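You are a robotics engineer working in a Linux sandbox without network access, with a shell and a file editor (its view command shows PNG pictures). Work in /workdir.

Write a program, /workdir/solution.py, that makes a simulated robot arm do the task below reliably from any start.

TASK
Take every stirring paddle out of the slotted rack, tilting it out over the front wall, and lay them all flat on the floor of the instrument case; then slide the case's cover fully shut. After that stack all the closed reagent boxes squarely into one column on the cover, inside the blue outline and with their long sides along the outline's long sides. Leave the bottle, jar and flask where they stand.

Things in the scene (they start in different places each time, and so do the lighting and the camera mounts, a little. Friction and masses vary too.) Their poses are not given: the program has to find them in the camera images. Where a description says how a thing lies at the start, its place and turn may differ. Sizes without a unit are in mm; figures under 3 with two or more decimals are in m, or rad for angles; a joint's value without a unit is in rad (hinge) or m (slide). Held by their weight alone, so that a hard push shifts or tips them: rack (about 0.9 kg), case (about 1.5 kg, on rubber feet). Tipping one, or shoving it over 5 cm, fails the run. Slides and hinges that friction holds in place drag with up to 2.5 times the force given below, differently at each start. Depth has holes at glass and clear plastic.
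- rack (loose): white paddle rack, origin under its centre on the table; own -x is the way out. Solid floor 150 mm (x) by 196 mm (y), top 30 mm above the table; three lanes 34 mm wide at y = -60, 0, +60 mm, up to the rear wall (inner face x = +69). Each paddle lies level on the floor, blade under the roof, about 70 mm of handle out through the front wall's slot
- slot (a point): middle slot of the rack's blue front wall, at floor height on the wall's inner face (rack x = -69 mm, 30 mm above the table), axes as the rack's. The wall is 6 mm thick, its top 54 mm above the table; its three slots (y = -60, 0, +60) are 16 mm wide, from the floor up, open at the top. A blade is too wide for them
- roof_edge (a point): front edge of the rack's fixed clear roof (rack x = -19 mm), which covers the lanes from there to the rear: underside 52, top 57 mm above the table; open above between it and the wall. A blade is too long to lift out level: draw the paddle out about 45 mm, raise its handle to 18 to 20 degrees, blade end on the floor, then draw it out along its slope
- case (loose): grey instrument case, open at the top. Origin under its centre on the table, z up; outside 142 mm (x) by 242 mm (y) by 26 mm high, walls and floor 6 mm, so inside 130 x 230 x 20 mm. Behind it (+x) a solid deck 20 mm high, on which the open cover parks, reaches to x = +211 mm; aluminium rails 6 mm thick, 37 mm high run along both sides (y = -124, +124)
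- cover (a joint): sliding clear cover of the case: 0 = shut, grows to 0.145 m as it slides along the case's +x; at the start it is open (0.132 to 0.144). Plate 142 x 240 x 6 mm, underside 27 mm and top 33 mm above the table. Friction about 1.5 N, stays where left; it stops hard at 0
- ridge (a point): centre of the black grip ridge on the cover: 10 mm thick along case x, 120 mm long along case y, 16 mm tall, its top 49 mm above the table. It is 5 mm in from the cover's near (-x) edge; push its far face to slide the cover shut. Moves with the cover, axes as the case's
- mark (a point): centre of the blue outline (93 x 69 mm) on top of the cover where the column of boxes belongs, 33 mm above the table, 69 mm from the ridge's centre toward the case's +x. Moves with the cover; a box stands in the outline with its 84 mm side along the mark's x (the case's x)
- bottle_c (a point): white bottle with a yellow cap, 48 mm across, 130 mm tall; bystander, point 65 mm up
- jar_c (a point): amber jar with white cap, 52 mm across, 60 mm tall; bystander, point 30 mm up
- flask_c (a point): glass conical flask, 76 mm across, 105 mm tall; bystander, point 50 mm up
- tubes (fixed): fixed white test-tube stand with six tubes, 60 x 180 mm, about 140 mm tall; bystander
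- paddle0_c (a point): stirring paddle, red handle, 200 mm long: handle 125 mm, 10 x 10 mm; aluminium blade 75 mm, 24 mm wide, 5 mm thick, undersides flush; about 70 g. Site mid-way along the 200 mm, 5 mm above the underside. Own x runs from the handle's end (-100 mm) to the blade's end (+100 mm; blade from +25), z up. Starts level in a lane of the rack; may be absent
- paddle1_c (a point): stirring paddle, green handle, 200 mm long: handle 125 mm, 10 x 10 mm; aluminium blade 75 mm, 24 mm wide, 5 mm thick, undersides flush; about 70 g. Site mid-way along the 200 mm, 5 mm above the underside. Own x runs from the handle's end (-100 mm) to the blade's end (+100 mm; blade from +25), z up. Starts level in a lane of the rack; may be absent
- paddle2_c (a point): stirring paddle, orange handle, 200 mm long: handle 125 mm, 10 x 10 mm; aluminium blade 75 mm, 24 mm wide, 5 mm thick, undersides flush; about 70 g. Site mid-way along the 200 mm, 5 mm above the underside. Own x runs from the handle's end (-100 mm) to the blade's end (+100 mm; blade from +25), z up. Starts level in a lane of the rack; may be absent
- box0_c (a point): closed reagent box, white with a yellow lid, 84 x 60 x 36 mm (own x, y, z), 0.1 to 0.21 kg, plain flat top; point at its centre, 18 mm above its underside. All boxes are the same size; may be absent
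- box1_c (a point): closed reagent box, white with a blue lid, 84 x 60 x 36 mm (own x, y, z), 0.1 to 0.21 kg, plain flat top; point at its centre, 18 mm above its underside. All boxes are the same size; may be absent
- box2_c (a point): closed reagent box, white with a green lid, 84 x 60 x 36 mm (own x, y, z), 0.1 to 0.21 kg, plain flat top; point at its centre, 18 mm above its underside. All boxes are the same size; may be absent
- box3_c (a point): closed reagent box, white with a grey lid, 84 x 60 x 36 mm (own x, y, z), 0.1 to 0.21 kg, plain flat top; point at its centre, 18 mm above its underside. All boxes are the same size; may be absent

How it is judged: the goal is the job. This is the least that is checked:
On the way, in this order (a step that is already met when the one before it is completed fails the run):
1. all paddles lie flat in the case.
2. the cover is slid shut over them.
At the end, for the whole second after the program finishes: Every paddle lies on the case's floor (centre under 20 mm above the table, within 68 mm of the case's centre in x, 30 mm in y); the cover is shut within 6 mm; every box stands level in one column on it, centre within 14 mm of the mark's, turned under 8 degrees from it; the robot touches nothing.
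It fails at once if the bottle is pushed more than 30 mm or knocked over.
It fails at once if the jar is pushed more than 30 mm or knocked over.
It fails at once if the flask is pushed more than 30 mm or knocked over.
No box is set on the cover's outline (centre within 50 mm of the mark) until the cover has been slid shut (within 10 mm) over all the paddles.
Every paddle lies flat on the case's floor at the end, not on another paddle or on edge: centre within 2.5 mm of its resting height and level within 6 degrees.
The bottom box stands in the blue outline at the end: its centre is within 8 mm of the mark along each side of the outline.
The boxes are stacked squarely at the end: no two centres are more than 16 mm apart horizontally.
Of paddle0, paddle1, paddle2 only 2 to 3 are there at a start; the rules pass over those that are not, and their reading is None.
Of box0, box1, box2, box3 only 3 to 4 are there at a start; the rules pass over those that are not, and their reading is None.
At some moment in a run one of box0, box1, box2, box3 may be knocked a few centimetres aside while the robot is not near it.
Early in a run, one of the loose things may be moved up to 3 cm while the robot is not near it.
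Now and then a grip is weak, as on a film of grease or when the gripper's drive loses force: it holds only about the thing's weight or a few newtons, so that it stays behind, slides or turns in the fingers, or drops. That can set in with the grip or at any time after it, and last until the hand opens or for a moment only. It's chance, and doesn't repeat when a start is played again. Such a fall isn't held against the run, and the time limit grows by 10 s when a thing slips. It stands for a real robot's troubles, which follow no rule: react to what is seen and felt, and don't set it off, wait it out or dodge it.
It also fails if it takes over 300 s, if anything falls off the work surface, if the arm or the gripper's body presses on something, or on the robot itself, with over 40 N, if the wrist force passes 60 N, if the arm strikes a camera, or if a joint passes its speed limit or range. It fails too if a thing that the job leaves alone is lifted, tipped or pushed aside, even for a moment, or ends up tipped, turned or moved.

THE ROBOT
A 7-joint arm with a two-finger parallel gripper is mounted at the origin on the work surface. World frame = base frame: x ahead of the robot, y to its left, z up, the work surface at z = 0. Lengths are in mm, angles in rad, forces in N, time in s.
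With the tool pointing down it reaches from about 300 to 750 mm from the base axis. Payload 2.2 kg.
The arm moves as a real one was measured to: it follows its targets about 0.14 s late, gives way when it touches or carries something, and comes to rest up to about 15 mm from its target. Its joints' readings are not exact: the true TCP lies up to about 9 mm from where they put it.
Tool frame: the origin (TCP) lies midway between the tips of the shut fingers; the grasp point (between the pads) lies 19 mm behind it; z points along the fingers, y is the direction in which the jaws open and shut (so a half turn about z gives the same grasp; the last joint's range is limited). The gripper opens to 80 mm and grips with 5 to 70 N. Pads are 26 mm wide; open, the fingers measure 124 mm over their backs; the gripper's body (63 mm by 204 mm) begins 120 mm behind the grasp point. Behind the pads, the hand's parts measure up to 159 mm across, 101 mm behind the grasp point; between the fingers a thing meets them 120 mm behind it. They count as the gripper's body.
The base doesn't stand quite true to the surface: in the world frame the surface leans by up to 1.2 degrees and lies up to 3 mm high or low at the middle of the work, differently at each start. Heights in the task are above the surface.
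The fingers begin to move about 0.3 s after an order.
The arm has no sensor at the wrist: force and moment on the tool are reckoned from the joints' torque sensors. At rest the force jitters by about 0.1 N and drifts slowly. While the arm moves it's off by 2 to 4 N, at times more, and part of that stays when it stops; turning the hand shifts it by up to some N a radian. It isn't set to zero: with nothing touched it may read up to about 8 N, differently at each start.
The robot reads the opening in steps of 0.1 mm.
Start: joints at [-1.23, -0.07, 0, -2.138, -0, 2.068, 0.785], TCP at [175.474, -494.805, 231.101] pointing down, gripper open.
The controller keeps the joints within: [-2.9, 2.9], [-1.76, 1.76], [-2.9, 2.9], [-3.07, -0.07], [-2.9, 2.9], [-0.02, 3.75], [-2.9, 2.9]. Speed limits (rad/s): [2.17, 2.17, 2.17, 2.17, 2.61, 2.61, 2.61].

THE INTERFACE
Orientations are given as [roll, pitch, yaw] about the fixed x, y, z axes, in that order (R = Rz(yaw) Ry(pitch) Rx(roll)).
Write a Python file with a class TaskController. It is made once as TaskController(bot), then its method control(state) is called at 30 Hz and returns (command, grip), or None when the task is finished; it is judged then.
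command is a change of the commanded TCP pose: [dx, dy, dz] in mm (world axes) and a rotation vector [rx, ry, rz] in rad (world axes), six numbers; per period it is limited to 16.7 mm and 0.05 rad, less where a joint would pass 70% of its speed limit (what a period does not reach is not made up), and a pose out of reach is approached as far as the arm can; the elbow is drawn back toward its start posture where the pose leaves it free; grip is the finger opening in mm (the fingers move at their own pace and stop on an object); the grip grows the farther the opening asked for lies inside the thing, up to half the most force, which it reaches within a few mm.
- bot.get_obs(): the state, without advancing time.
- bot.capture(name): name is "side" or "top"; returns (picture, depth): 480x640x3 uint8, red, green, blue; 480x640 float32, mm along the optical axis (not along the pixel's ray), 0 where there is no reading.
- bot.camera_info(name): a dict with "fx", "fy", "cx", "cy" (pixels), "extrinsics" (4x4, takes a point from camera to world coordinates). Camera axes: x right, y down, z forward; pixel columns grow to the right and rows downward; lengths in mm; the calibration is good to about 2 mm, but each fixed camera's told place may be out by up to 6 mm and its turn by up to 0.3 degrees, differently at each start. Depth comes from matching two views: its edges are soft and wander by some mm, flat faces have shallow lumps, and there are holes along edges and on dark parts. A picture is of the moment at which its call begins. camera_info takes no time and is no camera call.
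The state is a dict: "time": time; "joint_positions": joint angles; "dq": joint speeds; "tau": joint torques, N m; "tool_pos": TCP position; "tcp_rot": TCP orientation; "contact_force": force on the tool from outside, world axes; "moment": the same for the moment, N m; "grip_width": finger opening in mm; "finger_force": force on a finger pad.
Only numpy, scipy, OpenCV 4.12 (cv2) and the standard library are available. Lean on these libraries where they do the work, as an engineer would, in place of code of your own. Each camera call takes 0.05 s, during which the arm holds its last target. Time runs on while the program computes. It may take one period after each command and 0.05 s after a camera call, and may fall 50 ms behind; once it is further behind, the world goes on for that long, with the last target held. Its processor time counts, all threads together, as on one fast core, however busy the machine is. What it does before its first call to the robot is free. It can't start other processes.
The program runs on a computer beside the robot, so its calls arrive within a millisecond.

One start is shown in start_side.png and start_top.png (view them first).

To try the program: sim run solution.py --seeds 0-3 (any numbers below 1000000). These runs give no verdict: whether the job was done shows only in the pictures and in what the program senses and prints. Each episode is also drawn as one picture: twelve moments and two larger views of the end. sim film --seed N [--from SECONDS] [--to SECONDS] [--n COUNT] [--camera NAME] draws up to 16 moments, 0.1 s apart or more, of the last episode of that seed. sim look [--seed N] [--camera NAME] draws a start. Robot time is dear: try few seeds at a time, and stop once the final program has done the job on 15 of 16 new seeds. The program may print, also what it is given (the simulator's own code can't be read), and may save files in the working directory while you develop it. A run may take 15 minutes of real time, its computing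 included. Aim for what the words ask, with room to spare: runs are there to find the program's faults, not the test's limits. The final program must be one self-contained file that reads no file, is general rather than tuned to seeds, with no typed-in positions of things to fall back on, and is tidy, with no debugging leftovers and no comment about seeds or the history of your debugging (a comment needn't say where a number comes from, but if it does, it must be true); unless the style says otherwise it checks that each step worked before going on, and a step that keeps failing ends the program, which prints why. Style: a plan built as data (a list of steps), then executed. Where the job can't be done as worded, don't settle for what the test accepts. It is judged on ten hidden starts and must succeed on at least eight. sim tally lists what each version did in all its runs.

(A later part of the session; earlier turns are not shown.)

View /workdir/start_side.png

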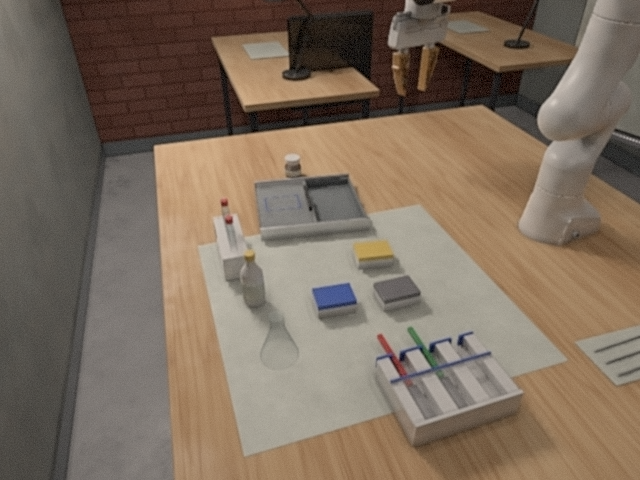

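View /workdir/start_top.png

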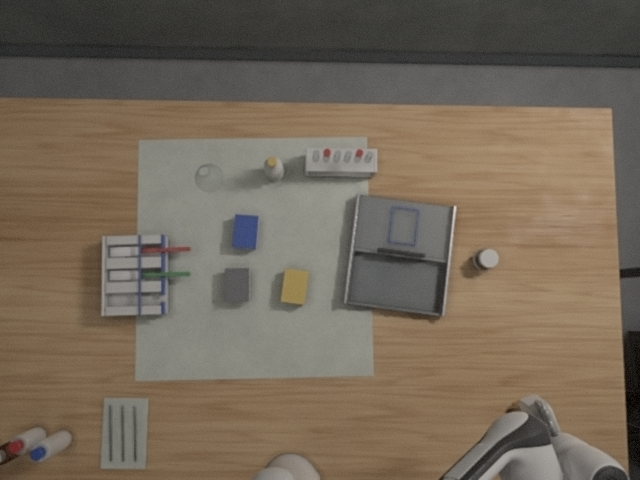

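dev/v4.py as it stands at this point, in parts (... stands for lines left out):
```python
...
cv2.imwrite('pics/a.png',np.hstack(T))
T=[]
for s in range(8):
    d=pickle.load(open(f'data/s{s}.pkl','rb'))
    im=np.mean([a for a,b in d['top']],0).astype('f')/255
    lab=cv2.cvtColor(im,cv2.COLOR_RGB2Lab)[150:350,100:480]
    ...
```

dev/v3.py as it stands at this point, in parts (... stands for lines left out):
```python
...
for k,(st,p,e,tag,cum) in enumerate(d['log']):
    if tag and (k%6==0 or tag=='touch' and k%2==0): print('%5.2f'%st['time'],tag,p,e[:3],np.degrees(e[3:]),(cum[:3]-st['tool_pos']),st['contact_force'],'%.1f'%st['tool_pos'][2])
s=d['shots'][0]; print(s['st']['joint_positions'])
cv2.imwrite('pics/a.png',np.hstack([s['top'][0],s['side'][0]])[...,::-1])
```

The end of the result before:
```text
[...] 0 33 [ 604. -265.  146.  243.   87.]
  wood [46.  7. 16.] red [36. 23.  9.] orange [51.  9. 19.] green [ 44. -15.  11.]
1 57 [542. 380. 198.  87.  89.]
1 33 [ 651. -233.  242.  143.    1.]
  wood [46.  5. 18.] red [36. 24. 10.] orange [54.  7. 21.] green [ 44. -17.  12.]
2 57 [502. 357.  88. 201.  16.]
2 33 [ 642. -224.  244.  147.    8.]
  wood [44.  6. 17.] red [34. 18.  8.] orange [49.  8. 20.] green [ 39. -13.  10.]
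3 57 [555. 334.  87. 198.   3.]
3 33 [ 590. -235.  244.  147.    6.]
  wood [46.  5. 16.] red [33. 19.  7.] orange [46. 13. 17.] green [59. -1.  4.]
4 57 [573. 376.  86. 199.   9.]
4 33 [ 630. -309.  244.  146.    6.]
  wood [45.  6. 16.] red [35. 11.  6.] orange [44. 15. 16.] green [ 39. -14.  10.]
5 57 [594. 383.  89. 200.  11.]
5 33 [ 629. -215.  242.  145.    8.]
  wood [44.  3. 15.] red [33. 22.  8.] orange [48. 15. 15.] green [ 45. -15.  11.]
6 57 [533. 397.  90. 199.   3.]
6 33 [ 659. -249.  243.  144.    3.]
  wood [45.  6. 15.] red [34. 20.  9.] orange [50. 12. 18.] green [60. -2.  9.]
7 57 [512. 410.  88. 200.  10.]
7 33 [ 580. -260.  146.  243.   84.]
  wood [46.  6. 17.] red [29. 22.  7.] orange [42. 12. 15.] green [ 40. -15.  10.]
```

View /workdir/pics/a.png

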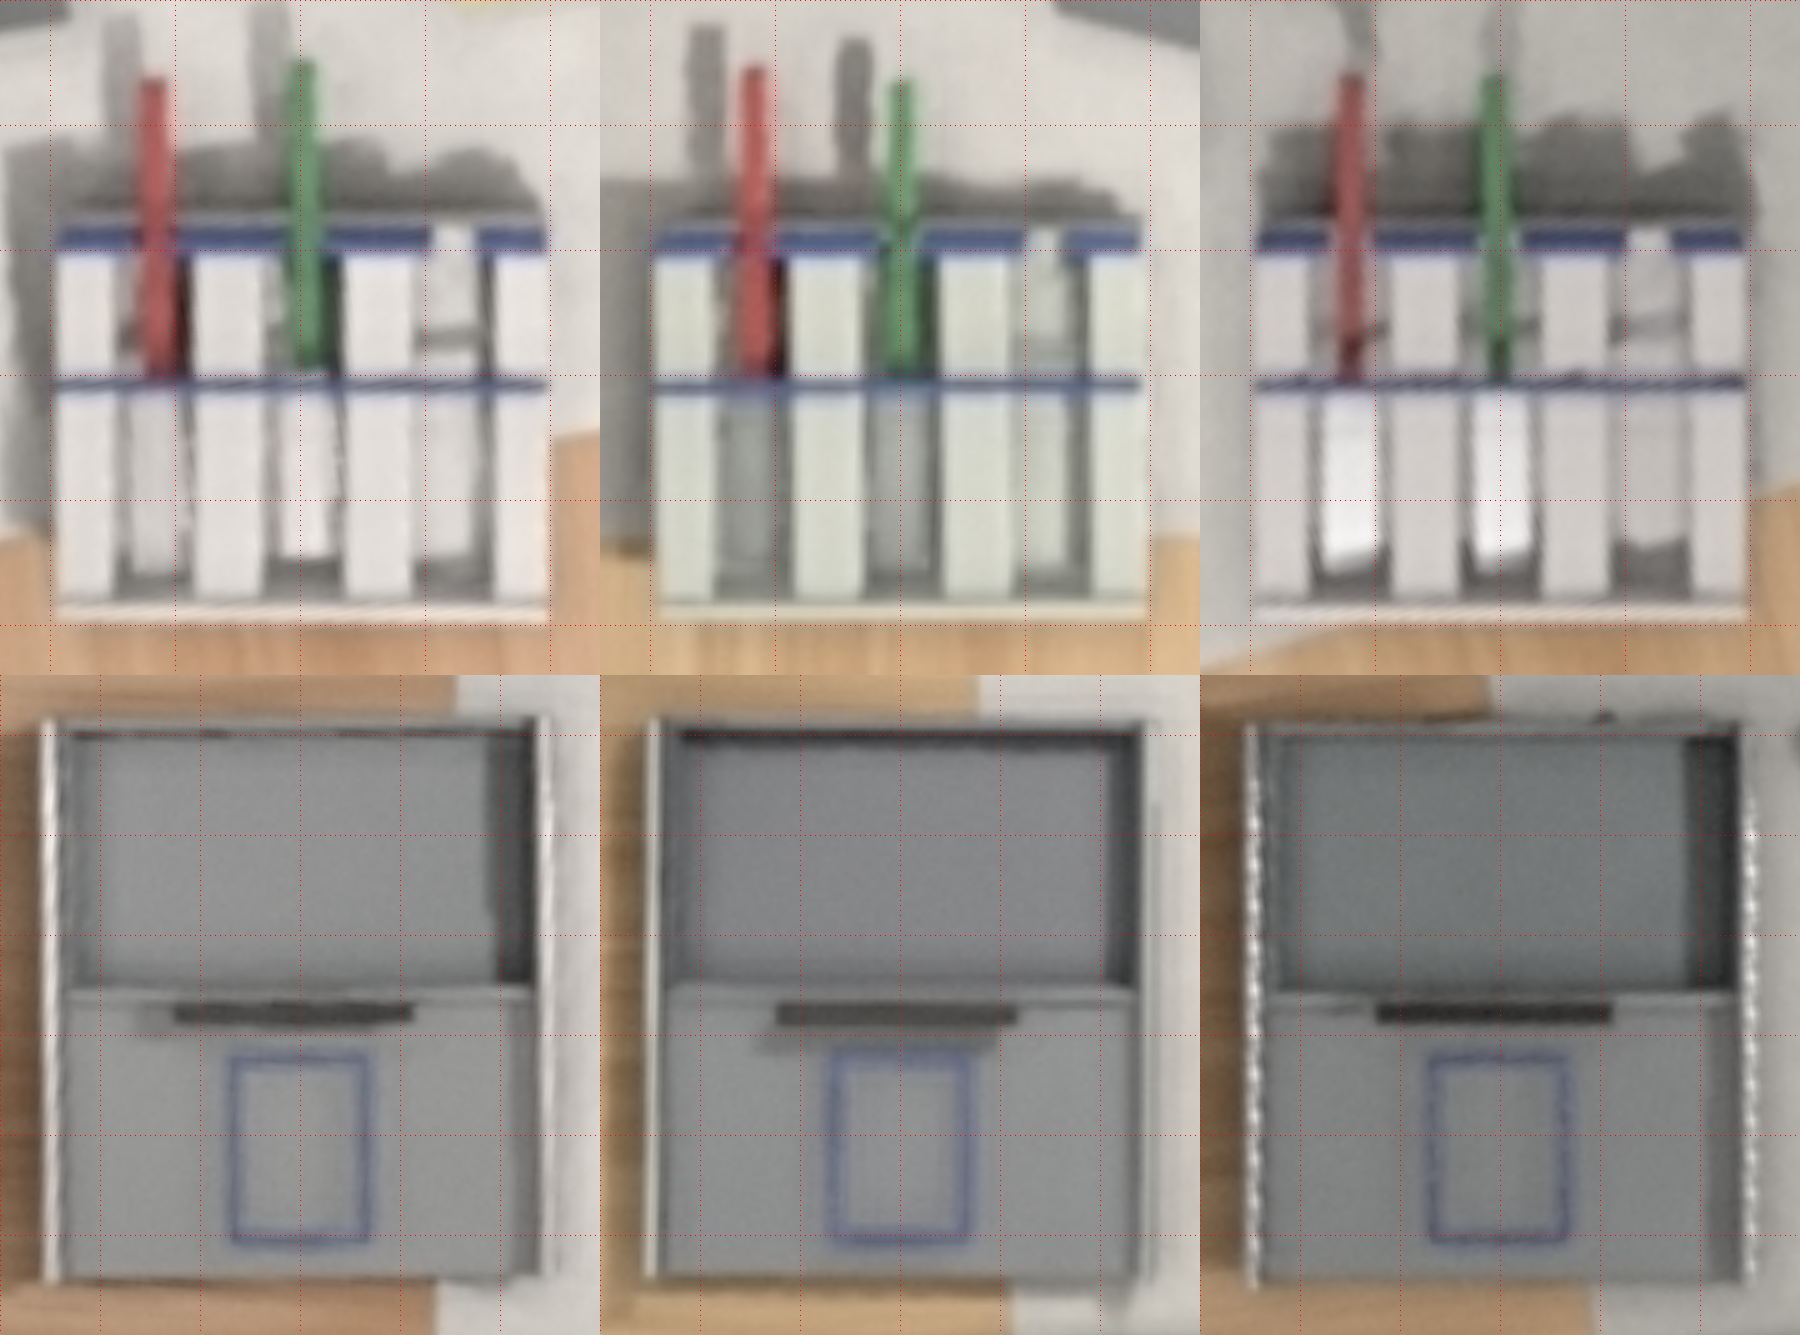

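```bash
cd /workdir; cat > solution.py <<'E'
"""Stow the stirring paddles in the case, shut its cover and stack the reagent boxes on it.

The job is a list of steps (Job.plan). Each step has an action and a check; the executor looks at
the scene after every action and repeats the step until its check holds or its tries run out.

Lengths are in mm, angles in rad. Everything is located in the table frame: the world frame laid
onto the work surface as the top camera sees it. A pose is [x, y, height, yaw, pitch]; positive
pitch points the pose's own x axis downward. The hand's pose is that of its fingertips.
"""
from collections import deque
from dataclasses import dataclass
from functools import partial
from typing import Callable

import cv2
import numpy as np
from scipy import ndimage, optimize
from scipy.spatial import cKDTree
from scipy.spatial.transform import Rotation

RATE = 30

# Rack, in its own frame.
RACK_FLOOR, ROOF_TOP, ROOF_EDGE, RACK_FRONT = 30.0, 57.0, -19.0, -75.0
RACK_LANES = np.array([-60.0, 0.0, 60.0])
# Case and cover, in their own frames.
CASE_FLOOR, CASE_INNER, COVER_TOP, COVER_HALF = 6.0, 65.0, 33.0, 71.0
RIDGE_X, MARK_X = -66.0, 3.0
# Paddle, along its own x.
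HANDLE_END, BLADE_START, BLADE_END, HANDLE_WIDTH = -100.0, 25.0, 100.0, 10.0
BOX_LENGTH, BOX_WIDTH, BOX_HEIGHT = 84.0, 60.0, 36.0
# Finger: half its width, and its thickness against the distance from its tip.
FINGER_HALF = 13.0
FINGER_TAPER = ([0, 17, 37, 57, 77, 120], [1.5, 10, 19.5, 27, 33, 39.5])

# The way out of the rack: (rack x of the blade's end, pitch). The handle rises as the paddle is
# drawn, which keeps it above boxes in front of the rack and the blade 5 mm under the roof.
TILT_PATH = [(56, np.radians(4)), (41, np.radians(9)), (26, np.radians(13)), (11, np.radians(20))]
SLOPE_DRAW = 48.0
PADDLE_SINK = 2.0                   # the fingertips reach this far below a held paddle
CARRY_HEIGHT = 72.0                 # underside of a carried thing: clears the rack, case and boxes
PARK = np.array([310.0, 0.0, 200.0, 0.0, 0.0])    # the arm is out of both cameras' way here
FAST, MEDIUM, SLOW, CREEP = 330.0, 130.0, 35.0, 20.0

# The arm's reach, as a map of the table.
CELL = 2.0
MAP = np.stack(np.mgrid[260:860:CELL, -640:640:CELL], -1)


class Fault(Exception):
    """An action went wrong; the step may be tried again."""


# ---------------------------------------------------------------------------- geometry

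def pose(x=0.0, y=0.0, h=0.0, yaw=0.0, pitch=0.0):
    return np.array([x, y, h, yaw, pitch], float)


def axes(p):
    return Rotation.from_euler("ZY", p[3:5]).as_matrix()


def outward(p, points):
    """Points given in the frame of pose p, in the table frame."""
    return np.asarray(points, float) @ axes(p).T + p[:3]


def inward(p, points):
    """Points given in the table frame, in the frame of pose p."""
    return (np.asarray(points, float) - p[:3]) @ axes(p)


def shifted(p, x=0.0, y=0.0, z=0.0):
    """Pose p moved along its own axes."""
    return np.r_[outward(p, [x, y, z]), p[3:]]


def raised(p, dh):
    return p + pose(h=dh)


def at_height(p, h):
    return np.r_[p[:2], h, p[3:]]


def wrap(angle, period=2 * np.pi):
    return (angle + period / 2) % period - period / 2


def line(a, b, n=20):
    return np.linspace(np.array(a, float), np.array(b, float), n)


def rectangle(length, width, h, inset=5.0):
    """Points along the four sides of a rectangle, and the outward normal at each."""
    x, y = length / 2, width / 2
    points = [line((s * x, inset - y, h), (s * x, y - inset, h), 14) for s in (-1, 1)]
    points += [line((inset - x, s * y, h), (x - inset, s * y, h), 20) for s in (-1, 1)]
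    normals = np.repeat([[-1, 0, 0], [1, 0, 0], [0, -1, 0], [0, 1, 0]], [14, 14, 20, 20], 0)
    return np.vstack(points), normals.astype(float)


def refine(score, start, turn=True, search=0.0):
    """The pose near start with the highest score, varying x, y and, if asked, yaw."""
    def moved(v):
        return start + pose(v[0], v[1], yaw=v[2] / 80 if turn else 0.0)

    v = np.zeros(3 if turn else 2)
    if search:
        span = slice(-search, search + 1, 3.0)
        v[:2] = optimize.brute(lambda u: -score(moved([*u, 0])), (span, span), finish=None)
    simplex = np.vstack([v, v + 2 * np.eye(len(v))])
    options = dict(initial_simplex=simplex, xatol=0.1, fatol=np.inf)
    return moved(optimize.minimize(lambda u: -score(moved(u)), v, method="Nelder-Mead",
                                   options=options).x)


def disc(diameter):
    return cv2.getStructuringElement(cv2.MORPH_ELLIPSE, (int(diameter / CELL) | 1,) * 2)


def find_rectangle(mask, length, width, slack):
    """Pose (x along the side of the given length) of the map's blob that best fits this size."""
    best, best_error = None, slack
    for contour in cv2.findContours(mask, cv2.RETR_EXTERNAL, cv2.CHAIN_APPROX_SIMPLE)[0]:
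        corners = MAP[0, 0] + CELL * cv2.boxPoints(cv2.minAreaRect(contour))[:, ::-1]
        sides = corners[1] - corners[0], corners[2] - corners[1]
        for along, across in (sides, sides[::-1]):
            error = max(abs(np.hypot(*along) + CELL - length), abs(np.hypot(*across) + CELL - width))
            if error < best_error:
                best_error = error
                best = pose(*corners.mean(0), yaw=np.arctan2(along[1], along[0]))
    return best


# ---------------------------------------------------------------------------- cameras

class Camera:
    """A fixed camera, placed in the table frame by the surface it sees."""

    def __init__(self, bot, name):
        self.bot, self.name = bot, name
        info = bot.camera_info(name)
        self.focal = np.array([info["fx"], info["fy"]])
        self.centre = np.array([info["cx"], info["cy"]])
        self.pose = np.array(info["extrinsics"], float)
        self.rays = self.ray(np.stack(np.meshgrid(np.arange(640), np.arange(480)), -1))
        self.table = self.fit_table(View(self, 3).cloud[::3, ::3].reshape(-1, 3))
        self.pose = np.linalg.inv(self.table) @ self.pose

    @staticmethod
    def fit_table(points):
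        """The transform from the table frame to the world frame."""
        on_map = ((points[:, :2] > MAP[0, 0]) & (points[:, :2] < MAP[-1, -1])).all(1)
        points = points[on_map & (abs(points[:, 2]) < 30)]
        design = np.c_[points[:, :2], np.ones(len(points))]
        keep = np.ones(len(points), bool)
        for _ in range(6):
            plane = np.linalg.lstsq(design[keep], points[keep, 2], rcond=None)[0]
            residual = points[:, 2] - design @ plane
            keep = abs(residual) < 2.5 * residual[keep].std()
        table = np.eye(4)
        table[:3, :3] = Rotation.align_vectors([[-plane[0], -plane[1], 1]], [[0, 0, 1]])[0].as_matrix()
        table[2, 3] = plane[2]
        return table

    @property
    def position(self):
        return self.pose[:3, 3]

    def ray(self, pixels):
        flat = (pixels - self.centre) / self.focal
        return np.concatenate([flat, np.ones_like(flat[..., :1])], -1)

    def project(self, points):
        local = (points - self.position) @ self.pose[:3, :3]
        return local[..., :2] / local[..., 2:] * self.focal + self.centre

    def slide(self, points, h):
        """Points moved along their lines of sight to height h."""
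        rays = points - self.position
        return self.position + rays * ((h - self.position[2]) / rays[..., 2])[..., None]

    def cast(self, pixels, h):
        return self.slide(self.position + self.ray(pixels) @ self.pose[:3, :3].T, h)

    def align(self, seen, actual):
        """Shift and turn the camera over the table so that two seen points land on the actual."""
        (a, b), (c, d) = ([complex(*p[:2]) for p in pair] for pair in (seen, actual))
        turn = np.angle((d - c) / (b - a))
        shift = (c + d) / 2 - np.exp(1j * turn) * (a + b) / 2
        move = np.eye(4)
        move[:3, :3] = axes(pose(yaw=turn))
        move[:2, 3] = shift.real, shift.imag
        self.pose = move @ self.pose


class View:
    """The mean of a few frames of one camera: Lab colour, a point cloud and the depth's holes."""

    def __init__(self, camera, frames=1):
        self.camera = camera
        pictures, depths = map(np.array, zip(*(camera.bot.capture(camera.name) for _ in range(frames))))
        self.lab = cv2.cvtColor(pictures.mean(0, dtype=np.float32) / 255, cv2.COLOR_RGB2Lab)
        self.light, self.red, self.yellow = cv2.split(self.lab)
        readings = (depths > 0).sum(0, dtype=np.float32)
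        self.holes = (readings == 0).astype(np.float32)
        self.depth = depths.sum(0) / np.where(readings > 0, readings, np.nan)

    @property
    def cloud(self):
        camera = self.camera
        return (camera.rays * self.depth[..., None]) @ camera.pose[:3, :3].T + camera.position

    def sample(self, image, points):
        pixels = self.camera.project(points).astype(np.float32).reshape(1, -1, 2)
        values = cv2.remap(image, pixels, None, cv2.INTER_LINEAR, borderMode=cv2.BORDER_REPLICATE)
        return values.reshape(points.shape[:-1] + image.shape[2:])

    def map(self, image, h):
        """The image laid onto the map as if everything in it were at height h."""
        cells = np.float32([[0, 0], [0, 250], [600, 0], [600, 250]])
        points = np.c_[MAP[0, 0] + CELL * cells[:, ::-1], np.full(4, h)]
        warp = cv2.getPerspectiveTransform(self.camera.project(points).astype(np.float32), cells)
        return cv2.warpPerspective(image, warp, MAP.shape[1::-1])

    def stripe(self, image, p, points, reach):
        """How far the image stands out at points of pose p against points `reach` to each side."""
        values = self.sample(image, outward(p, [points, points + reach, points - reach])).mean(1)
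        return values[0] - values[1:].mean()

    def edge(self, p, points, reach):
        """How much the colour changes across an edge through points of pose p."""
        one, other = self.sample(self.lab, outward(p, [points + reach, points - reach]))
        return np.sqrt(np.linalg.norm(one - other, axis=-1)).mean()


def drift(before, point):
    """How far the thing at a point has moved over the table since an earlier view of it."""
    camera, half, search = before.camera, 20, 24
    pixel = camera.project(point)
    patch = cv2.getRectSubPix(cv2.convertScaleAbs(before.lab, beta=100), (2 * half + 1,) * 2, pixel)
    area = cv2.getRectSubPix(cv2.convertScaleAbs(View(camera).lab, beta=100),
                             (2 * (half + search) + 1,) * 2, pixel)
    match = cv2.matchTemplate(area, patch, cv2.TM_CCOEFF_NORMED)
    _, best, _, where = cv2.minMaxLoc(match)
    if best < match[search, search] + 0.1:
        return pose()
    return pose(*(camera.cast(pixel + where - search, point[2]) - point)[:2])


# ---------------------------------------------------------------------------- finding things

def clear_plate(top, length, width, h):
    """Both possible poses of a clear plate, from the hole that it leaves in the depth image."""
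    mask = cv2.morphologyEx((top.map(top.holes, h) > 0.5).astype(np.uint8), cv2.MORPH_OPEN, disc(8))
    plate = find_rectangle(cv2.morphologyEx(mask, cv2.MORPH_CLOSE, disc(14)), length, width, 25)
    return [] if plate is None else [plate, plate + pose(yaw=np.pi)]


def rack_score(view, p):
    """Fit of the rack's blue parts: the strip along the roof's edge and the slotted front wall."""
    strip = line((ROOF_EDGE + 1.5, -92, 56), (ROOF_EDGE + 1.5, 92, 56), 50)
    wall_starts = np.array([(-72, y, 48) for y in (-98, -52, 8, 68)] + [(ROOF_EDGE + 1.5, -98, 56)])
    wall_ends = wall_starts * [1, -1, 1]
    step = np.array([0, 3, 0])
    blue, plain = view.sample(view.yellow, outward(p, [np.vstack([wall_starts + step, wall_ends - step]),
                                                       np.vstack([wall_starts - step, wall_ends + step])]))
    return (plain - blue).mean() / 2 - view.stripe(view.yellow, p, strip, [6, 0, 0])


def find_rack(top):
    wall = line((-72, -90, 48), (-72, 90, 48))
    guesses = [shifted(p, -27) for p in clear_plate(top, 90, 196, ROOF_TOP)]
    if not guesses:
        return None
    guess = min(guesses, key=lambda p: top.sample(top.yellow, outward(p, wall)).mean())
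    return refine(partial(rack_score, top), guess, search=6)


def outline_score(view, cover):
    points, normals = rectangle(91, 67, COVER_TOP)
    return -view.stripe(view.yellow, shifted(cover, MARK_X), points, 6 * normals)


def find_cover(top):
    """The cover's pose, from its ridge and the rails beside it."""
    ridge = line((RIDGE_X, -52, 43), (RIDGE_X, 52, 43))
    rails = np.vstack([line((-65, y, 36), (65, y, 36)) for y in (-124, 124)])

    def score(p):
        return top.stripe(top.light, p, rails, [0, 6, 0]) - top.stripe(top.light, p, ridge, [8, 0, 0])

    guesses = clear_plate(top, 142, 240, COVER_TOP)
    if not guesses:
        return None
    cover = max((refine(score, p, search=9) for p in guesses), key=score)
    return np.r_[cover[:3], wrap(cover[3]), 0.0]


def find_opening(top, heights, cover):
    """How far the cover is open, from where the case's two ends lie."""
    front, rear = line((-71, -110, 24), (-71, 110, 24), 40), line((211, -110, 20), (211, 110, 20), 40)
    rails = np.vstack([line((-68, y, 36), (208, y, 36), 60) for y in (-124, 124)])

    def score(opening):
        case = shifted(cover, -opening)
        on_rails = (np.nan_to_num(top.sample(heights, outward(case, rails)), nan=36) > 12).mean()
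        return top.edge(case, front, [2, 0, 0]) + top.edge(case, rear, [2, 0, 0]) + 20 * on_rails

    return max(np.arange(-6, 150, 0.75), key=score)


def find_boxes(top, heights, raised_area, wood):
    """Pose of the top face of each box that shows its lid, by the lid's colour."""
    light, red, yellow = cv2.split(cv2.GaussianBlur(top.lab, (3, 3), 0))
    green = red < -0.5 * abs(yellow) - 4
    lids = {"yellow": (yellow > 16) & ~green & (red < 0.3 * yellow), "blue": yellow < -10, "green": green,
            "grey": (np.hypot(red, yellow) < 8) & (light < 1.2 * wood[0])}
    points, normals = rectangle(BOX_LENGTH, BOX_WIDTH, -3)
    boxes = {}
    for colour, mask in lids.items():
        mask = cv2.morphologyEx((mask & raised_area).astype(np.uint8), cv2.MORPH_CLOSE, np.ones((3, 3)))
        mask = cv2.morphologyEx(mask, cv2.MORPH_OPEN, np.ones((9, 9)))
        count, labels = cv2.connectedComponents(mask)
        for label in range(1, count):
            blob = (labels == label).astype(np.float32)
            h = np.nanmedian(heights[blob > 0])
            guess = find_rectangle((top.map(blob, h) > 0.5).astype(np.uint8), BOX_LENGTH, BOX_WIDTH, 14)
            if guess is not None:
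                h = BOX_HEIGHT if h < BOX_HEIGHT + 5 else h
                box = refine(lambda p: top.edge(p, points, 2.5 * normals), at_height(guess, h))
                boxes[colour] = np.r_[box[:3], wrap(box[3], np.pi), 0.0]
    return boxes


def handle_tint(view, colour):
    return -view.red if colour == "green" else view.red


def find_handles(top, wood):
    """Both ends of each coloured handle, as seen from the top camera (their height is open)."""
    h = 20.0
    _, red, yellow = cv2.split(top.map(top.lab, h))
    thin_red = cv2.morphologyEx(red, cv2.MORPH_TOPHAT, disc(26))
    thin_green = cv2.morphologyEx(-red, cv2.MORPH_TOPHAT, disc(26))
    reddish = (thin_red > 4.5) & (red > wood[1] + 3) & (yellow > -2)
    pure_red = reddish & (yellow < 0.7 * red) & (red > 12)
    masks = {"red": pure_red, "green": (thin_green > 6) & (red < -6) & (yellow < -1.5 * red),
             "orange": reddish & (yellow > 0.7 * red) & (cv2.dilate(pure_red.astype(np.uint8), disc(14)) == 0)}
    handles = {}
    for colour, mask in masks.items():
        mask = cv2.morphologyEx(mask.astype(np.uint8), cv2.MORPH_OPEN, np.ones((2, 2)), anchor=(0, 0)) | mask
        labels = cv2.connectedComponents(cv2.dilate(mask, disc(26)))[1] * mask
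        sizes = np.bincount(labels.ravel(), minlength=2)[1:]
        if sizes.max() < 110:
            continue
        cells = MAP[labels == 1 + sizes.argmax()].astype(np.float32)
        dx, dy, x, y = cv2.fitLine(cells, cv2.DIST_HUBER, 0, 0.01, 0.01).ravel()
        tint, core = handle_tint(top, colour), line((-40, 0, 0), (40, 0, 0), 30)
        centre = pose(x, y, h, np.arctan2(dy, dx))
        axis = refine(lambda p: top.stripe(tint, p, core, [0, 8, 0]) - 0.01 * inward(centre, p[:3])[0] ** 2, centre)
        steps = np.arange(-100.0, 100.0)
        points = np.outer(steps, [1, 0, 0])
        middle, left, right = top.sample(tint, outward(axis, [points, points + [0, 11, 0], points - [0, 11, 0]]))
        profile = middle - (left + right) / 2
        covered = ndimage.binary_opening(profile > 0.5 * np.median(profile[60:140]), np.ones(6))
        if covered.sum() > 60:
            handles[colour] = outward(axis, points[covered][[0, -1]])
    return handles


def paddle_pose(top, ends, heights):
    """The pose (underside, mid-length) of a paddle whose handle runs from ends[0] to ends[1]."""
    end, junction = top.camera.slide(ends, np.asarray(heights, float))
    dx, dy, dh = junction - end
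    handle = pose(*end, wrap(np.arctan2(dy, dx) - np.pi / 2) + np.pi / 2, -np.arctan2(dh, np.hypot(dx, dy)))
    return shifted(handle, -HANDLE_END, 0, -HANDLE_WIDTH / 2)


def handle_heights(top, side, colour, ends):
    """The heights of a handle's two ends that make the side camera agree with the top one."""
    tint, points = handle_tint(side, colour), line((HANDLE_END + 4, 0, 5), (BLADE_START - 4, 0, 5), 30)

    def cost(heights):
        return -side.stripe(tint, paddle_pose(top, ends, heights), points, [0, 12, 0])

    span = slice(3, 100, 5)
    return optimize.brute(cost, (span, span), finish=partial(optimize.fmin, xtol=0.3, ftol=np.inf))


def handle_slide(side, colour, paddle):
    """How far along its axis a held paddle lies beyond its expected pose."""
    steps = np.arange(BLADE_START - 55, BLADE_START + 55)
    points = np.stack(np.broadcast_arrays(steps[:, None], np.arange(-6, 7, 2.0), 5.0), -1)
    profile = side.sample(handle_tint(side, colour), outward(paddle, points)).max(1)
    level = (np.median(profile[:30]) + np.percentile(profile, 10)) / 2
    return steps[np.argmax(np.cumsum(profile - level))] - BLADE_START


def find_fingertips(top, hand):
    """Where the top camera sees the shut fingers of a leaning hand that reports this pose."""
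    face = FINGER_HALF * np.sign(inward(hand, top.camera.position)[0])
    along = np.linspace(3, 45, 22)
    outline = np.vstack([np.c_[np.full(22, face), s * np.interp(along, *FINGER_TAPER), along] for s in (-1, 1)])
    normals = np.repeat([[0, -2.5, -1.2], [0, 2.5, -1.2]], 22, 0)

    def score(p):
        inner, outer = top.sample(top.yellow, outward(p, [outline - normals, outline + normals]))
        return (inner - outer).mean()

    seen = refine(score, hand, turn=False, search=24)
    if score(seen) < 4:
        raise Fault("the fingertips cannot be made out")
    return seen


class Scene:
    """Everything found in one look from both cameras."""

    def __init__(self, top_camera, side_camera):
        self.top, self.side = top, side = View(top_camera, 3), View(side_camera, 2)
        cloud = top.cloud
        self.heights = heights = cloud[..., 2].astype(np.float32)
        self.wood = np.median(top.lab[abs(heights) < 8][::7], 0)
        self.rack = find_rack(top)
        self.cover = find_cover(top)
        if self.cover is None:
            raise Fault("the case cannot be found")
        self.opening = find_opening(top, heights, self.cover)
        self.case = shifted(self.cover, -self.opening)

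        in_case = inward(self.case, cloud)
        over_deck = (abs(in_case[..., 0] - 138) < 76) & (abs(in_case[..., 1]) < 127)
        self.boxes = find_boxes(top, heights, (heights > np.where(over_deck, 38, 22)) & (heights < 200), self.wood)

        clear = np.argwhere(cv2.morphologyEx(top.holes, cv2.MORPH_OPEN, np.ones((4, 4))))[:, ::-1]
        points = np.vstack([cloud[(heights > 20) & (heights < 190)], top_camera.cast(clear, 40.0)])
        self.obstacles = points[((points[:, :2] > MAP[0, 0]) & (points[:, :2] < MAP[-1, -1])).all(1)]

    def find_paddles(self, headings):
        """Pose of each paddle; its blade is at the end nearer to the direction it last pointed in."""
        paddles = {}
        for colour, ends in find_handles(self.top, self.wood).items():
            heading = headings[colour] if colour in headings else self.rack[3]
            if inward(pose(yaw=heading), ends[1] - ends[0])[0] < 0:
                ends = ends[::-1]
            heights = handle_heights(self.top, self.side, colour, ends)
            paddle = paddle_pose(self.top, ends, heights)
            floor = RACK_FLOOR if self.in_rack(paddle) else CASE_FLOOR if self.in_case(paddle) else 0.0
            if abs(heights - floor - HANDLE_WIDTH / 2).max() < 8:
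                paddle = paddle_pose(self.top, ends, np.full(2, floor + HANDLE_WIDTH / 2))
            paddles[colour] = paddle
        return paddles

    def in_rack(self, paddle):
        """Whether the blade is in a lane, with its end under the roof or its shoulder behind the wall."""
        if self.rack is None:
            return False
        shoulder, end = inward(self.rack, outward(paddle, [[BLADE_START, 0, 0], [BLADE_END, 0, 0]]))
        in_lane = abs(RACK_LANES - shoulder[1]).min() < 12 and abs(end[1] - shoulder[1]) < 10
        return in_lane and ROOF_EDGE - 4 < end[0] < 80 and min(end[2], shoulder[2]) < 46

    def in_case(self, paddle):
        ends = inward(self.case, outward(paddle, [[HANDLE_END, 0, 0], [BLADE_END, 0, 0]]))
        return bool((abs(ends[:, :2]) < [CASE_INNER - 8, 115]).all())

    def choose_grasp(self, centre, size, choices):
        """The (offset along x, depth, opening) that leaves the fingers most room around a thing.

        centre is the pose of the thing's underside; choices rows hold the three values and a cost.
        """
        points = inward(centre, self.obstacles)
        foreign = (abs(points[:, :2]) > np.array(size) / 2 + 7).any(1)
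        x, y, z = points[foreign & (abs(points[:, :2]) < 140).all(1)].T

        def merit(choice):
            offset, tip, opening, cost = choice
            gaps = np.max([abs(x - offset) - FINGER_HALF - 2, tip - z,
                           abs(y) - opening / 2 - np.interp(z - tip, *FINGER_TAPER)], 0)
            return min(gaps.min(initial=np.inf), (opening - size[1]) / 2, 8.0) - cost

        return max(choices, key=merit)[:3]

    def detour(self, start, goal):
        """A point between two carrying poses that keeps the hand away from tall bystanders."""
        tall = self.obstacles[self.obstacles[:, 2] > CARRY_HEIGHT - 8, :2]
        tall = tall[np.linalg.norm(tall - goal[:2], axis=1) > 90]
        if not len(tall):
            return start + 0.3 * (goal - start)
        tree = cKDTree(tall)

        def cost(via):
            path = np.vstack([line(start[:2], via[:2], 10), line(via[:2], goal[:2], 25)])
            length = np.linalg.norm(np.diff(path, axis=0), axis=1).sum()
            return length + 10 * np.maximum(0, 100 - tree.query(path)[0]).sum()

        ways = [pose(80 * np.cos(a), 80 * np.sin(a)) for a in np.linspace(0, 2 * np.pi, 16, endpoint=False)]
        return min([start + 0.3 * (goal - start)] + [start + way for way in ways], key=cost)


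# ---------------------------------------------------------------------------- the arm

class Arm:
    """Makes the hand follow poses in the table frame. Its motions are generators of commands."""

    GAIN, INTEGRAL_GAIN, LAG = 1.0, 5.5, 4      # LAG in periods
    TURN_SPEED, TILT_SPEED = 0.95, 0.45

    def __init__(self, state, table):
        self.state, self.table = state, table
        self.table_turn = Rotation.from_matrix(table[:3, :3])
        self.grip, self.holding = 80.0, None
        self.sent = state["tool_pos"].copy(), Rotation.from_euler("xyz", state["tcp_rot"])
        self.target = pose(*self.position, state["tcp_rot"][2])
        self.recent = deque([self.sent], self.LAG + 1)
        self.integrals = deque([np.zeros(6)], 12)
        self.forces = deque([state["contact_force"]], 20)
        self.error = np.zeros(6)

    @property
    def position(self):
        return (self.state["tool_pos"] - self.table[:3, 3]) @ self.table[:3, :3]

    @property
    def force(self):
        """The force on the hand over what it read a moment ago, as its zero drifts."""
        return self.state["contact_force"] - np.mean(list(self.forces)[:14], 0)

    def tick(self):
        """One period toward the target, with PI feedback against the arm's friction and sag."""
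        position = self.table[:3, :3] @ self.target[:3] + self.table[:3, 3]
        turn = self.table_turn * Rotation.from_euler("ZYX", [*self.target[3:], np.pi])
        self.recent.append((position, turn))
        due_position, due_turn = self.recent[0]
        actual_turn = Rotation.from_euler("xyz", self.state["tcp_rot"])
        self.error = np.r_[due_position - self.state["tool_pos"], (due_turn * actual_turn.inv()).as_rotvec()]
        self.integrals.append(self.integrals[-1] + self.INTEGRAL_GAIN / RATE * self.error)
        trim = self.integrals[-1] + self.GAIN * self.error
        step = position + trim[:3] - self.sent[0]
        spin = (Rotation.from_rotvec(trim[3:]) * turn * self.sent[1].inv()).as_rotvec()
        step *= 15 / max(15, np.linalg.norm(step))
        spin *= 0.042 / max(0.042, np.linalg.norm(spin))
        self.sent = self.sent[0] + step, Rotation.from_rotvec(spin) * self.sent[1]
        self.forces.append(self.state["contact_force"])
        yield np.r_[step, spin], self.grip
        if self.holding and self.state["grip_width"] < self.holding - 4:
            self.holding = None
            raise Fault("it slipped out of the fingers")

    def wait(self, seconds):
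        for _ in range(round(seconds * RATE)):
            yield from self.tick()

    def settle(self, tolerance=1.0, timeout=1.5):
        calm = 0
        for _ in range(round(timeout * RATE)):
            yield from self.tick()
            calm = calm + 1 if np.linalg.norm(self.error[:3]) < tolerance else 0
            if calm > self.LAG:
                return

    def halt(self):
        """Stay where the hand is, and drop the push that the feedback has built up."""
        self.target = np.r_[self.position, self.target[3:]]
        self.recent.clear()
        self.integrals.append(self.integrals[0])

    def path(self, waypoints):
        """One pose per period through (pose, speed) waypoints, with the corners rounded."""
        poses = np.array([self.target] + [p for p, _ in waypoints])
        legs = np.diff(poses, axis=0)
        durations = np.max([np.linalg.norm(legs[:, :3], axis=1) / [speed for _, speed in waypoints],
                            abs(legs[:, 3]) / self.TURN_SPEED, abs(legs[:, 4]) / self.TILT_SPEED], 0)
        times = np.r_[0, np.cumsum(durations + 1e-3)]
        ticks = np.arange(-8, times[-1] * RATE + 9) / RATE
        samples = np.stack([np.interp(ticks, times, column) for column in poses.T], 1)
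        window = np.hanning(17)
        return ndimage.convolve1d(samples, window / window.sum(), axis=0, mode="nearest")[1:]

    def move(self, *waypoints, limit=15.0):
        for self.target in self.path(waypoints):
            yield from self.tick()
            if np.linalg.norm(self.force) > limit or np.linalg.norm(self.error[:3]) > 40:
                self.halt()
                raise Fault("the hand met something")

    def probe(self, *waypoints, direction=(0, 0, -1), force=7.0):
        """Move until something pushes back against the direction; returns whether something did."""
        for self.target in self.path(waypoints):
            yield from self.tick()
            if -self.force @ direction > force:
                self.halt()
                return True
        return False

    def set_fingers(self, opening):
        self.grip = opening
        widths = deque(maxlen=4)
        yield from self.wait(0.4)
        for _ in range(2 * RATE):
            widths.append(self.state["grip_width"])
            if len(widths) == 4 and np.ptp(widths) < 0.3:
                return
            yield from self.tick()

    def grasp(self, width):
        yield from self.set_fingers(max(0.0, width - 20))
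        if abs(self.state["grip_width"] - width) > 4:
            raise Fault(f"the fingers closed to {self.state['grip_width']:.0f} mm, not {width:.0f}")
        self.holding = width

    def release(self, opening):
        self.holding = None
        yield from self.set_fingers(opening)


class Calibration:
    """Turns a pose as the top camera sees it into the pose that the arm must report to be there."""

    def __init__(self):
        self.anchors = {}       # name: (point as seen, point as reported)

    def __call__(self, p):
        if len(self.anchors) < 2:
            return p + pose(*sum((reported - seen for seen, reported in self.anchors.values()), np.zeros(3)))
        (seen_a, told_a), (seen_b, told_b) = self.anchors.values()
        span = complex(*(seen_b - seen_a)[:2])
        where = complex(*(p[:2] - seen_a[:2])) / span
        told_span = complex(*(told_b - told_a)[:2])
        xy = complex(*told_a[:2]) + where * told_span
        lift = (1 - where.real) * (told_a - seen_a)[2] + where.real * (told_b - seen_b)[2]
        return pose(xy.real, xy.imag, p[2] + lift, p[3] + np.angle(told_span / span), p[4])


# ---------------------------------------------------------------------------- the job

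@dataclass
class Step:
    name: str
    act: Callable       # a generator of commands; may raise Fault
    done: Callable      # judged on the latest look
    tries: int = 4
    look: bool = True   # whether the check needs a new look after the action


class Job:
    def __init__(self, bot, state):
        self.top, self.side = Camera(bot, "top"), Camera(bot, "side")
        self.arm = Arm(state, self.top.table)
        self.to_arm = Calibration()
        self.headings = {}          # the way each paddle's blade last pointed
        self.lanes = {}             # each paddle's place across the case
        self.box_homes = {}         # where each box last stood on the table
        self.mark_offset = np.zeros(3)
        self.scene, self.paddles = None, {}
        self.felt_stop = False
        self.attempt = 0

    # ---- plan and executor

    def plan(self):
        paddles, boxes = list(self.paddles), len(self.scene.boxes)
        if len(paddles) < 2 or boxes < 3:
            raise Fault(f"only {len(paddles)} paddles and {boxes} boxes can be found")
        steps = [Step(f"calibrate at the {spot}", partial(self.calibrate, spot),
                      partial(self.to_arm.anchors.__contains__, spot), look=spot == "rack")
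                 for spot in ("case", "rack")]
        steps += [Step(f"stow the {colour} paddle", partial(self.stow, paddles[:n]),
                       partial(self.stowed, paddles[:n]), tries=5) for n, colour in enumerate(paddles, 1)]
        steps += [Step("shut the cover", self.shut, self.is_shut)]
        steps += [Step(f"stack box {n}", self.stack, partial(self.stacked, n), tries=7)
                  for n in range(1, boxes + 1)]
        return steps

    def run(self):
        try:
            self.survey()
            for step in self.plan():
                yield from self.execute(step)
            self.report("the job is done")
        except Fault as fault:
            self.report(f"giving up: {fault}")

    def execute(self, step):
        reason = None
        for self.attempt in range(step.tries + 1):
            if step.done():
                self.report(f"{step.name}: done")
                return
            if self.attempt == step.tries:
                raise Fault(f"'{step.name}' failed {step.tries} times, last because {reason}")
            reason = "its check did not hold"
            try:
                yield from step.act()
                if not step.look:
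                    continue
            except Fault as fault:
                reason = str(fault)
                self.report(f"{step.name}: {reason}")
                yield from self.let_go()
            yield from self.park()
            self.look()

    def report(self, text):
        print(f"{self.arm.state['time']:6.1f} s  {text}")

    # ---- looking

    def survey(self):
        """The first look, which also brings the side camera into the top camera's frame."""
        scene = Scene(self.top, self.side)
        if scene.rack is None:
            raise Fault("the rack cannot be found")
        cover = refine(partial(outline_score, scene.top), scene.cover, turn=False)
        seen = [refine(partial(rack_score, scene.side), scene.rack, turn=False, search=21),
                refine(partial(outline_score, scene.side), cover, turn=False, search=21)]
        self.side.align(seen, [scene.rack, cover])
        self.look(scene)

    def look(self, scene=None):
        self.scene = scene = scene or Scene(self.top, self.side)
        if not self.felt_stop:
            self.paddles = scene.find_paddles(self.headings)
            self.headings.update({colour: paddle[3] for colour, paddle in self.paddles.items()})
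        if not any(abs(inward(scene.cover, box[:3])[:2]).max() < 120 for box in scene.boxes.values()):
            outline = refine(partial(outline_score, scene.top), scene.cover, turn=False)
            self.mark_offset = inward(scene.cover, outline[:3])
        self.box_homes.update({colour: box for colour, box in scene.boxes.items() if box[2] == BOX_HEIGHT})

    def expect_unmoved(self, point):
        if np.linalg.norm(drift(self.scene.side, point)) > 4:
            raise Fault("the target has moved")

    # ---- moving in the camera's frame

    def move(self, *waypoints, **options):
        return self.arm.move(*((self.to_arm(p), speed) for p, speed in waypoints), **options)

    def probe(self, *waypoints, **options):
        return self.arm.probe(*((self.to_arm(p), speed) for p, speed in waypoints), **options)

    def height_over(self, p):
        return self.arm.position[2] - self.to_arm(p)[2]

    def park(self):
        """Rise clear of whatever is near the fingers, then leave the cameras' view."""
        here = self.arm.target
        near = self.scene.obstacles[np.linalg.norm(self.scene.obstacles[:, :2] - here[:2], axis=1) < 150]
        clear = max(here[2] + 50, near[:, 2].max(initial=0) + 30)
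        park = at_height(PARK, max(PARK[2], clear))
        yield from self.arm.move((raised(here, 12), SLOW), (at_height(here, clear), MEDIUM), (park, FAST), limit=25)
        yield from self.arm.wait(0.2)

    def let_go(self):
        """After a fault, free the fingers where they are."""
        self.arm.halt()
        yield from self.arm.release(min(80.0, max(self.arm.grip, self.arm.state["grip_width"] + 14)))

    def set_down(self, hand, margin):
        """Lower what is held until it rests, expecting that to be at the given pose of the hand."""
        if not (yield from self.probe((raised(hand, margin), MEDIUM / 2), (raised(hand, -12), CREEP))):
            raise Fault("nothing was felt underneath")

    # ---- calibration

    def calibrate(self, spot):
        """Show the fingertips to the top camera, then touch a surface of known height."""
        scene, yaw = self.scene, np.pi / 2
        if spot == "case":
            shown, touched = shifted(scene.case, -5, 40, 65), shifted(scene.case, -5, 0, CASE_FLOOR)
        else:
            shown, touched = shifted(scene.rack, 8, 30, 85), shifted(scene.rack, 25, 30, ROOF_TOP)
        sight = shown[:3] - self.top.position
        slant = np.arctan2(sight[1], -sight[2])
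        shown[3:] = yaw, np.sign(slant) * np.radians(38) - slant
        touched[3] = yaw
        self.arm.grip = 0.0
        here = self.arm.target
        yield from self.arm.move((at_height(here, max(here[2], 120)), MEDIUM))
        yield from self.move((at_height(shown, 150), FAST), (shown, MEDIUM))
        yield from self.arm.settle(1.5)
        told = np.r_[self.arm.position, self.arm.target[3:]]
        seen = find_fingertips(View(self.top, 2), told)
        yield from self.move((at_height(touched, shown[2]), MEDIUM))
        if not (yield from self.probe((raised(touched, 22), MEDIUM / 2), (raised(touched, -22), CREEP))):
            raise Fault("no surface was felt")
        lift = self.arm.position[2] - touched[2]
        if abs(lift) > 18:
            raise Fault("the surface was felt at the wrong height")
        self.to_arm.anchors[spot] = self.top.slide(seen[:3], told[2] - lift), told[:3]

    # ---- paddles

    def lane(self, colour):
        """Where a paddle belongs: side by side between the case's front wall and the open cover."""
        if not self.lanes:
            pitch = 32.0 if len(self.paddles) > 2 else 44.0
            middle = (min(self.scene.opening - COVER_HALF, CASE_INNER) - CASE_INNER) / 2 - 1
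            places = middle + pitch * (np.arange(len(self.paddles))[::-1] - (len(self.paddles) - 1) / 2)
            self.lanes = dict(zip(self.paddles, places))
        return shifted(self.scene.case, self.lanes[colour], -2, CASE_FLOOR) + pose(yaw=np.pi / 2)

    def in_lane(self, colour):
        if colour not in self.paddles:
            return False
        ends = [[HANDLE_END, 0, 0], [BLADE_END, 0, 0]]
        error = inward(self.lane(colour), outward(self.paddles[colour], ends)) - ends
        return bool((abs(error) < [10, 7, 4]).all())

    def stowed(self, colours):
        return all(self.in_lane(colour) for colour in colours)

    def stow(self, colours):
        colour = [c for c in colours if not self.in_lane(c)][-1]
        if colour not in self.paddles:
            raise Fault(f"the {colour} paddle cannot be seen")
        scene, paddle = self.scene, self.paddles[colour]
        in_rack = scene.in_rack(paddle)
        offsets = np.arange(-80.0, 1.0, 10.0)
        if in_rack:
            paddle[3] = wrap(scene.rack[3] - np.pi / 2) + np.pi / 2
            offsets = [x for x in offsets if x == offsets[0] or
                       inward(scene.rack, outward(paddle, [x, 0, 0]))[0] < RACK_FRONT - FINGER_HALF - 10]
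        offset, _, opening = scene.choose_grasp(
            paddle, (200, HANDLE_WIDTH),
            [(x, -PADDLE_SINK, w, abs(x + 70) / 30) for x in offsets for w in (28.0, 20.0)])

        def hand(p):
            return shifted(p, offset, 0, -PADDLE_SINK)

        self.arm.grip = opening
        grasp = hand(paddle)
        yield from self.move((at_height(grasp, grasp[2] + 90), FAST), (raised(grasp, 45), MEDIUM))
        self.expect_unmoved(outward(paddle, [0, 0, 5]))
        if (yield from self.probe((raised(grasp, 18), MEDIUM / 2), (grasp, CREEP))) and self.height_over(grasp) > 8:
            raise Fault("the fingers landed on something")
        yield from self.arm.settle()
        yield from self.arm.grasp(HANDLE_WIDTH)
        if in_rack:
            paddle = yield from self.draw_out(colour, paddle, hand)
        yield from self.lay_in_case(colour, paddle, hand)

    def draw_out(self, colour, paddle, hand):
        """Tilt a held paddle out of the rack; returns its pose, free of the roof."""
        end = shifted(paddle, BLADE_END)
        start = inward(self.scene.rack, end[:3])[0]
        level_end = pose(*end[:2], RACK_FLOOR + 1, end[3])

        def drawn(x, pitch):
            return shifted(shifted(level_end, min(x - start, 0)) + pose(pitch=max(pitch, paddle[4])), -BLADE_END)

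        tilted = [drawn(x, pitch) for x, pitch in TILT_PATH if x < start + 12 or x == TILT_PATH[-1][0]]
        free = shifted(tilted[-1], -SLOPE_DRAW)
        for stage in (tilted, [free]):
            yield from self.move(*((hand(p), SLOW) for p in stage), limit=10)
            yield from self.arm.wait(0.15)
            if handle_slide(View(self.side), colour, stage[-1]) > 12:
                yield from self.move((hand(tilted[-1]), SLOW), (hand(drawn(TILT_PATH[-1][0], TILT_PATH[0][1])), SLOW))
                raise Fault("the paddle slid in the fingers")
        return free

    def lay_in_case(self, colour, paddle, hand):
        lowest = outward(paddle, [[HANDLE_END, 0, 0], [BLADE_END, 0, 0]])[:, 2].min()
        lifted = raised(paddle, max(10.0, CARRY_HEIGHT - lowest))
        lane = self.lane(colour)
        start, above = hand(lifted), hand(at_height(lane, CARRY_HEIGHT))
        self.headings[colour] = lane[3]
        yield from self.move((start, MEDIUM / 2), (self.scene.detour(start, above), FAST / 2), (above, FAST))
        lane = lane + drift(self.scene.side, outward(self.scene.cover, [-30, 0, COVER_TOP]))
        yield from self.move((hand(at_height(lane, 50)), MEDIUM / 2))
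        yield from self.set_down(hand(lane) + pose(h=PADDLE_SINK), 14)
        self.arm.target[2] += 1
        yield from self.arm.release(HANDLE_WIDTH + 11)

    # ---- cover

    def is_shut(self):
        return self.felt_stop and self.scene.opening < 4

    def shut(self):
        """Push the ridge's far face with the flat side of the shut fingers, up to the hard stop."""
        contact, h = RIDGE_X + 5 + FINGER_HALF, COVER_TOP + 6
        behind, stop = shifted(self.scene.cover, contact + 14, 0, h), shifted(self.scene.case, contact, 0, h)
        self.arm.grip = 0.0
        yield from self.move((raised(behind, 80), FAST), (raised(behind, 35), MEDIUM))
        self.expect_unmoved(outward(self.scene.cover, [-20, 0, COVER_TOP]))
        yield from self.move((raised(behind, 12), MEDIUM / 2), (behind, CREEP), limit=9)
        yield from self.arm.settle(1.5)
        forward = -axes(stop)[:, 0]
        near = shifted(stop, min(10.0, self.scene.opening + 10))
        if not (yield from self.probe((near, MEDIUM / 2), direction=forward, force=12)):
            yield from self.arm.wait(0.3)
            if not (yield from self.probe((shifted(stop, -9), CREEP / 2), direction=forward, force=6)):
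                raise Fault("the cover's stop was not felt")
        self.felt_stop = True
        yield from self.arm.move((shifted(self.arm.target, 8), SLOW))

    # ---- boxes

    @property
    def mark(self):
        return shifted(self.scene.cover, *(self.mark_offset + [MARK_X, 0, COVER_TOP]))

    def column(self):
        """The column's top box, its height in boxes, and whether anything juts out lower down."""
        mark = self.mark
        on_mark = [c for c, box in self.scene.boxes.items()
                   if np.linalg.norm(box[:2] - mark[:2]) < 75 and box[2] > COVER_TOP + BOX_HEIGHT - 12]
        if not on_mark:
            return None, 0, False
        colour = max(on_mark, key=lambda c: self.scene.boxes[c][2])
        levels = round((self.scene.boxes[colour][2] - COVER_TOP) / BOX_HEIGHT)
        x, y, z = abs(inward(mark, self.scene.obstacles)).T
        outside = (x > BOX_LENGTH / 2 + 13) | (y > BOX_WIDTH / 2 + 13)
        return colour, levels, (outside & (x < 90) & (y < 80) & (z > 28)).sum() > 40

    def square(self, colour):
        box = self.scene.boxes[colour]
        return abs(inward(self.mark, box[:3])[:2]).max() < 4.5 and abs(wrap(box[3] - self.mark[3], np.pi)) < 0.06

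    def stacked(self, count):
        colour, levels, jutting = self.column()
        return levels >= count and self.square(colour) and not jutting

    def stack(self):
        """One move toward a square column: mend its top if need be, or else add a box."""
        boxes, mark = self.scene.boxes, self.mark
        colour, levels, jutting = self.column()
        if colour and not self.square(colour) and (levels == 1 or not jutting or self.attempt == 1):
            boxes[colour][2] = COVER_TOP + levels * BOX_HEIGHT
            yield from self.carry_box(colour, raised(mark, (levels - 1) * BOX_HEIGHT))
        elif jutting:
            yield from self.carry_box(colour, at_height(self.box_homes[colour], 0.0))
        else:
            loose = [c for c in boxes if c != colour]
            if not loose:
                raise Fault("no other box shows its lid")
            nearest = min(loose, key=lambda c: np.linalg.norm(boxes[c][:2] - mark[:2]))
            yield from self.carry_box(nearest, raised(mark, levels * BOX_HEIGHT))

    def carry_box(self, colour, place):
        """Move a box so that its underside comes to the given pose."""
        scene = self.scene
        box = raised(scene.boxes[colour], -BOX_HEIGHT)
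        offset, tip, opening = scene.choose_grasp(
            box, (BOX_LENGTH, BOX_WIDTH),
            [(x, z, w, abs(x) / 8 + (z - 10) / 8) for x in (0, -12, 12, -24, 24) for z in (10, 16, 21)
             for w in (78.0, 73.0, 68.0)])
        grasp, rest = shifted(box, offset, 0, tip), shifted(place, offset, 0, tip)
        self.arm.grip = opening
        yield from self.move((raised(grasp, 100), FAST), (raised(grasp, 60), MEDIUM))
        self.expect_unmoved(scene.boxes[colour][:3])
        if (yield from self.probe((raised(grasp, 38), MEDIUM / 2), (grasp, SLOW))):
            raise Fault("the fingers landed on something")
        yield from self.arm.settle(1.5)
        yield from self.arm.grasp(BOX_WIDTH)

        distance = np.linalg.norm(rest[:2] - grasp[:2])
        if distance < 50:
            yield from self.move((raised(grasp, 14), SLOW), (raised(rest, 14), SLOW))
        else:
            start = at_height(grasp, max(CARRY_HEIGHT + tip, grasp[2] + 25))
            above = at_height(rest, max(start[2], rest[2] + 25))
            via = scene.detour(start, at_height(above, start[2]))
            near = above + (via - above) * min(1.0, 135 / np.linalg.norm(via[:2] - above[:2]))
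            if distance < 200:
                start[2] = via[2] = above[2]
            yield from self.move((raised(grasp, 10), SLOW), (start, MEDIUM), (via, FAST / 2),
                                 (at_height(near, above[2]), FAST / 1.5), (above, MEDIUM))
        yield from self.arm.settle(1.5)
        yield from self.set_down(rest, 10)
        yield from self.arm.release(78.0)


class TaskController:
    def __init__(self, bot):
        self.job = Job(bot, bot.get_obs())
        self.commands = self.job.run()

    def control(self, state):
        self.job.arm.state = state
        return next(self.commands, None)
E
cat > dev/off.py <<'E'
import sys,pickle,time,numpy as np,cv2,itertools
sys.path.insert(0,'/workdir')
import solution as S
np.set_printoptions(precision=1,suppress=True,linewidth=200)
def f(p): return None if p is None else np.r_[p[:3],np.degrees(p[3:])]
class Bot:
    def __init__(s,d): s.d=d; s.it={c:itertools.cycle(d[c]) for c in('top','side')}
    def capture(s,c): return next(s.it[c])
    def camera_info(s,c): return s.d[c+'_i']
def draw(job,view,k=3):
    sc=job.scene
    im=cv2.resize((cv2.cvtColor(view.lab,cv2.COLOR_Lab2BGR)*300).clip(0,255).astype(np.uint8),None,fx=k,fy=k,interpolation=cv2.INTER_CUBIC)
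    def poly(p,x0,x1,y,h,col):
        q=(view.camera.project(S.outward(p,[(x0,-y,h),(x1,-y,h),(x1,y,h),(x0,y,h)]))+.5)*k-.5
        cv2.polylines(im,[np.int32(q*16)],True,col,1,cv2.LINE_AA,4)
    if sc.rack is not None: poly(sc.rack,-75,75,98,54,(0,255,255)); poly(sc.rack,-19,-69,8,54,(0,255,255))
    poly(sc.case,-71,211,127,26,(0,255,255)); poly(job.mark,-46,46,34,0,(0,0,255)); poly(sc.cover,-71,-61,60,49,(0,255,0))
    for b in sc.boxes.values(): poly(b,-42,42,30,0,(255,0,255))
    for p in job.paddles.values(): poly(p,-100,25,5,10,(255,255,0)); poly(p,25,100,12,5,(255,255,0))
    return im
if __name__=='__main__':
  T=[]
  for s in range(8):
    d=pickle.load(open(f'data/s{s}.pkl','rb'))
    t=time.process_time(); job=S.Job(Bot(d),d['st']); p0=job.side.position.copy(); job.survey(); t1=time.process_time(); job.look(); sc=job.scene
    print(s,'t %.2f %.2f'%(t1-t,time.process_time()-t1),'side shift',job.side.position-p0,'rack',f(sc.rack),'case',f(sc.case),'open',sc.opening,'markoff',job.mark_offset,'wood',sc.wood)
    print('   ',{c:f(b) for c,b in sc.boxes.items()})
    for c,e in S.find_handles(sc.top,sc.wood).items():
        p=job.paddles[c]
        print('   ',c,'len %.0f'%np.linalg.norm(e[1]-e[0]),S.handle_heights(sc.top,sc.side,c,e),S.inward(sc.rack,S.outward(p,[[-70,0,0],[100,0,0]])).ravel(),'dyaw %.1f'%np.degrees(S.wrap(p[3]-sc.rack[3])),sc.in_rack(p))
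    if s<4: T.append(np.hstack([draw(job,sc.top)[420:1050,240:1500],draw(job,sc.side,2)[300:930,380:1080]]))
  cv2.imwrite('pics/a.png',np.vstack(T[:3]))
E
OMP_NUM_THREADS=1 python3 dev/off.py
```

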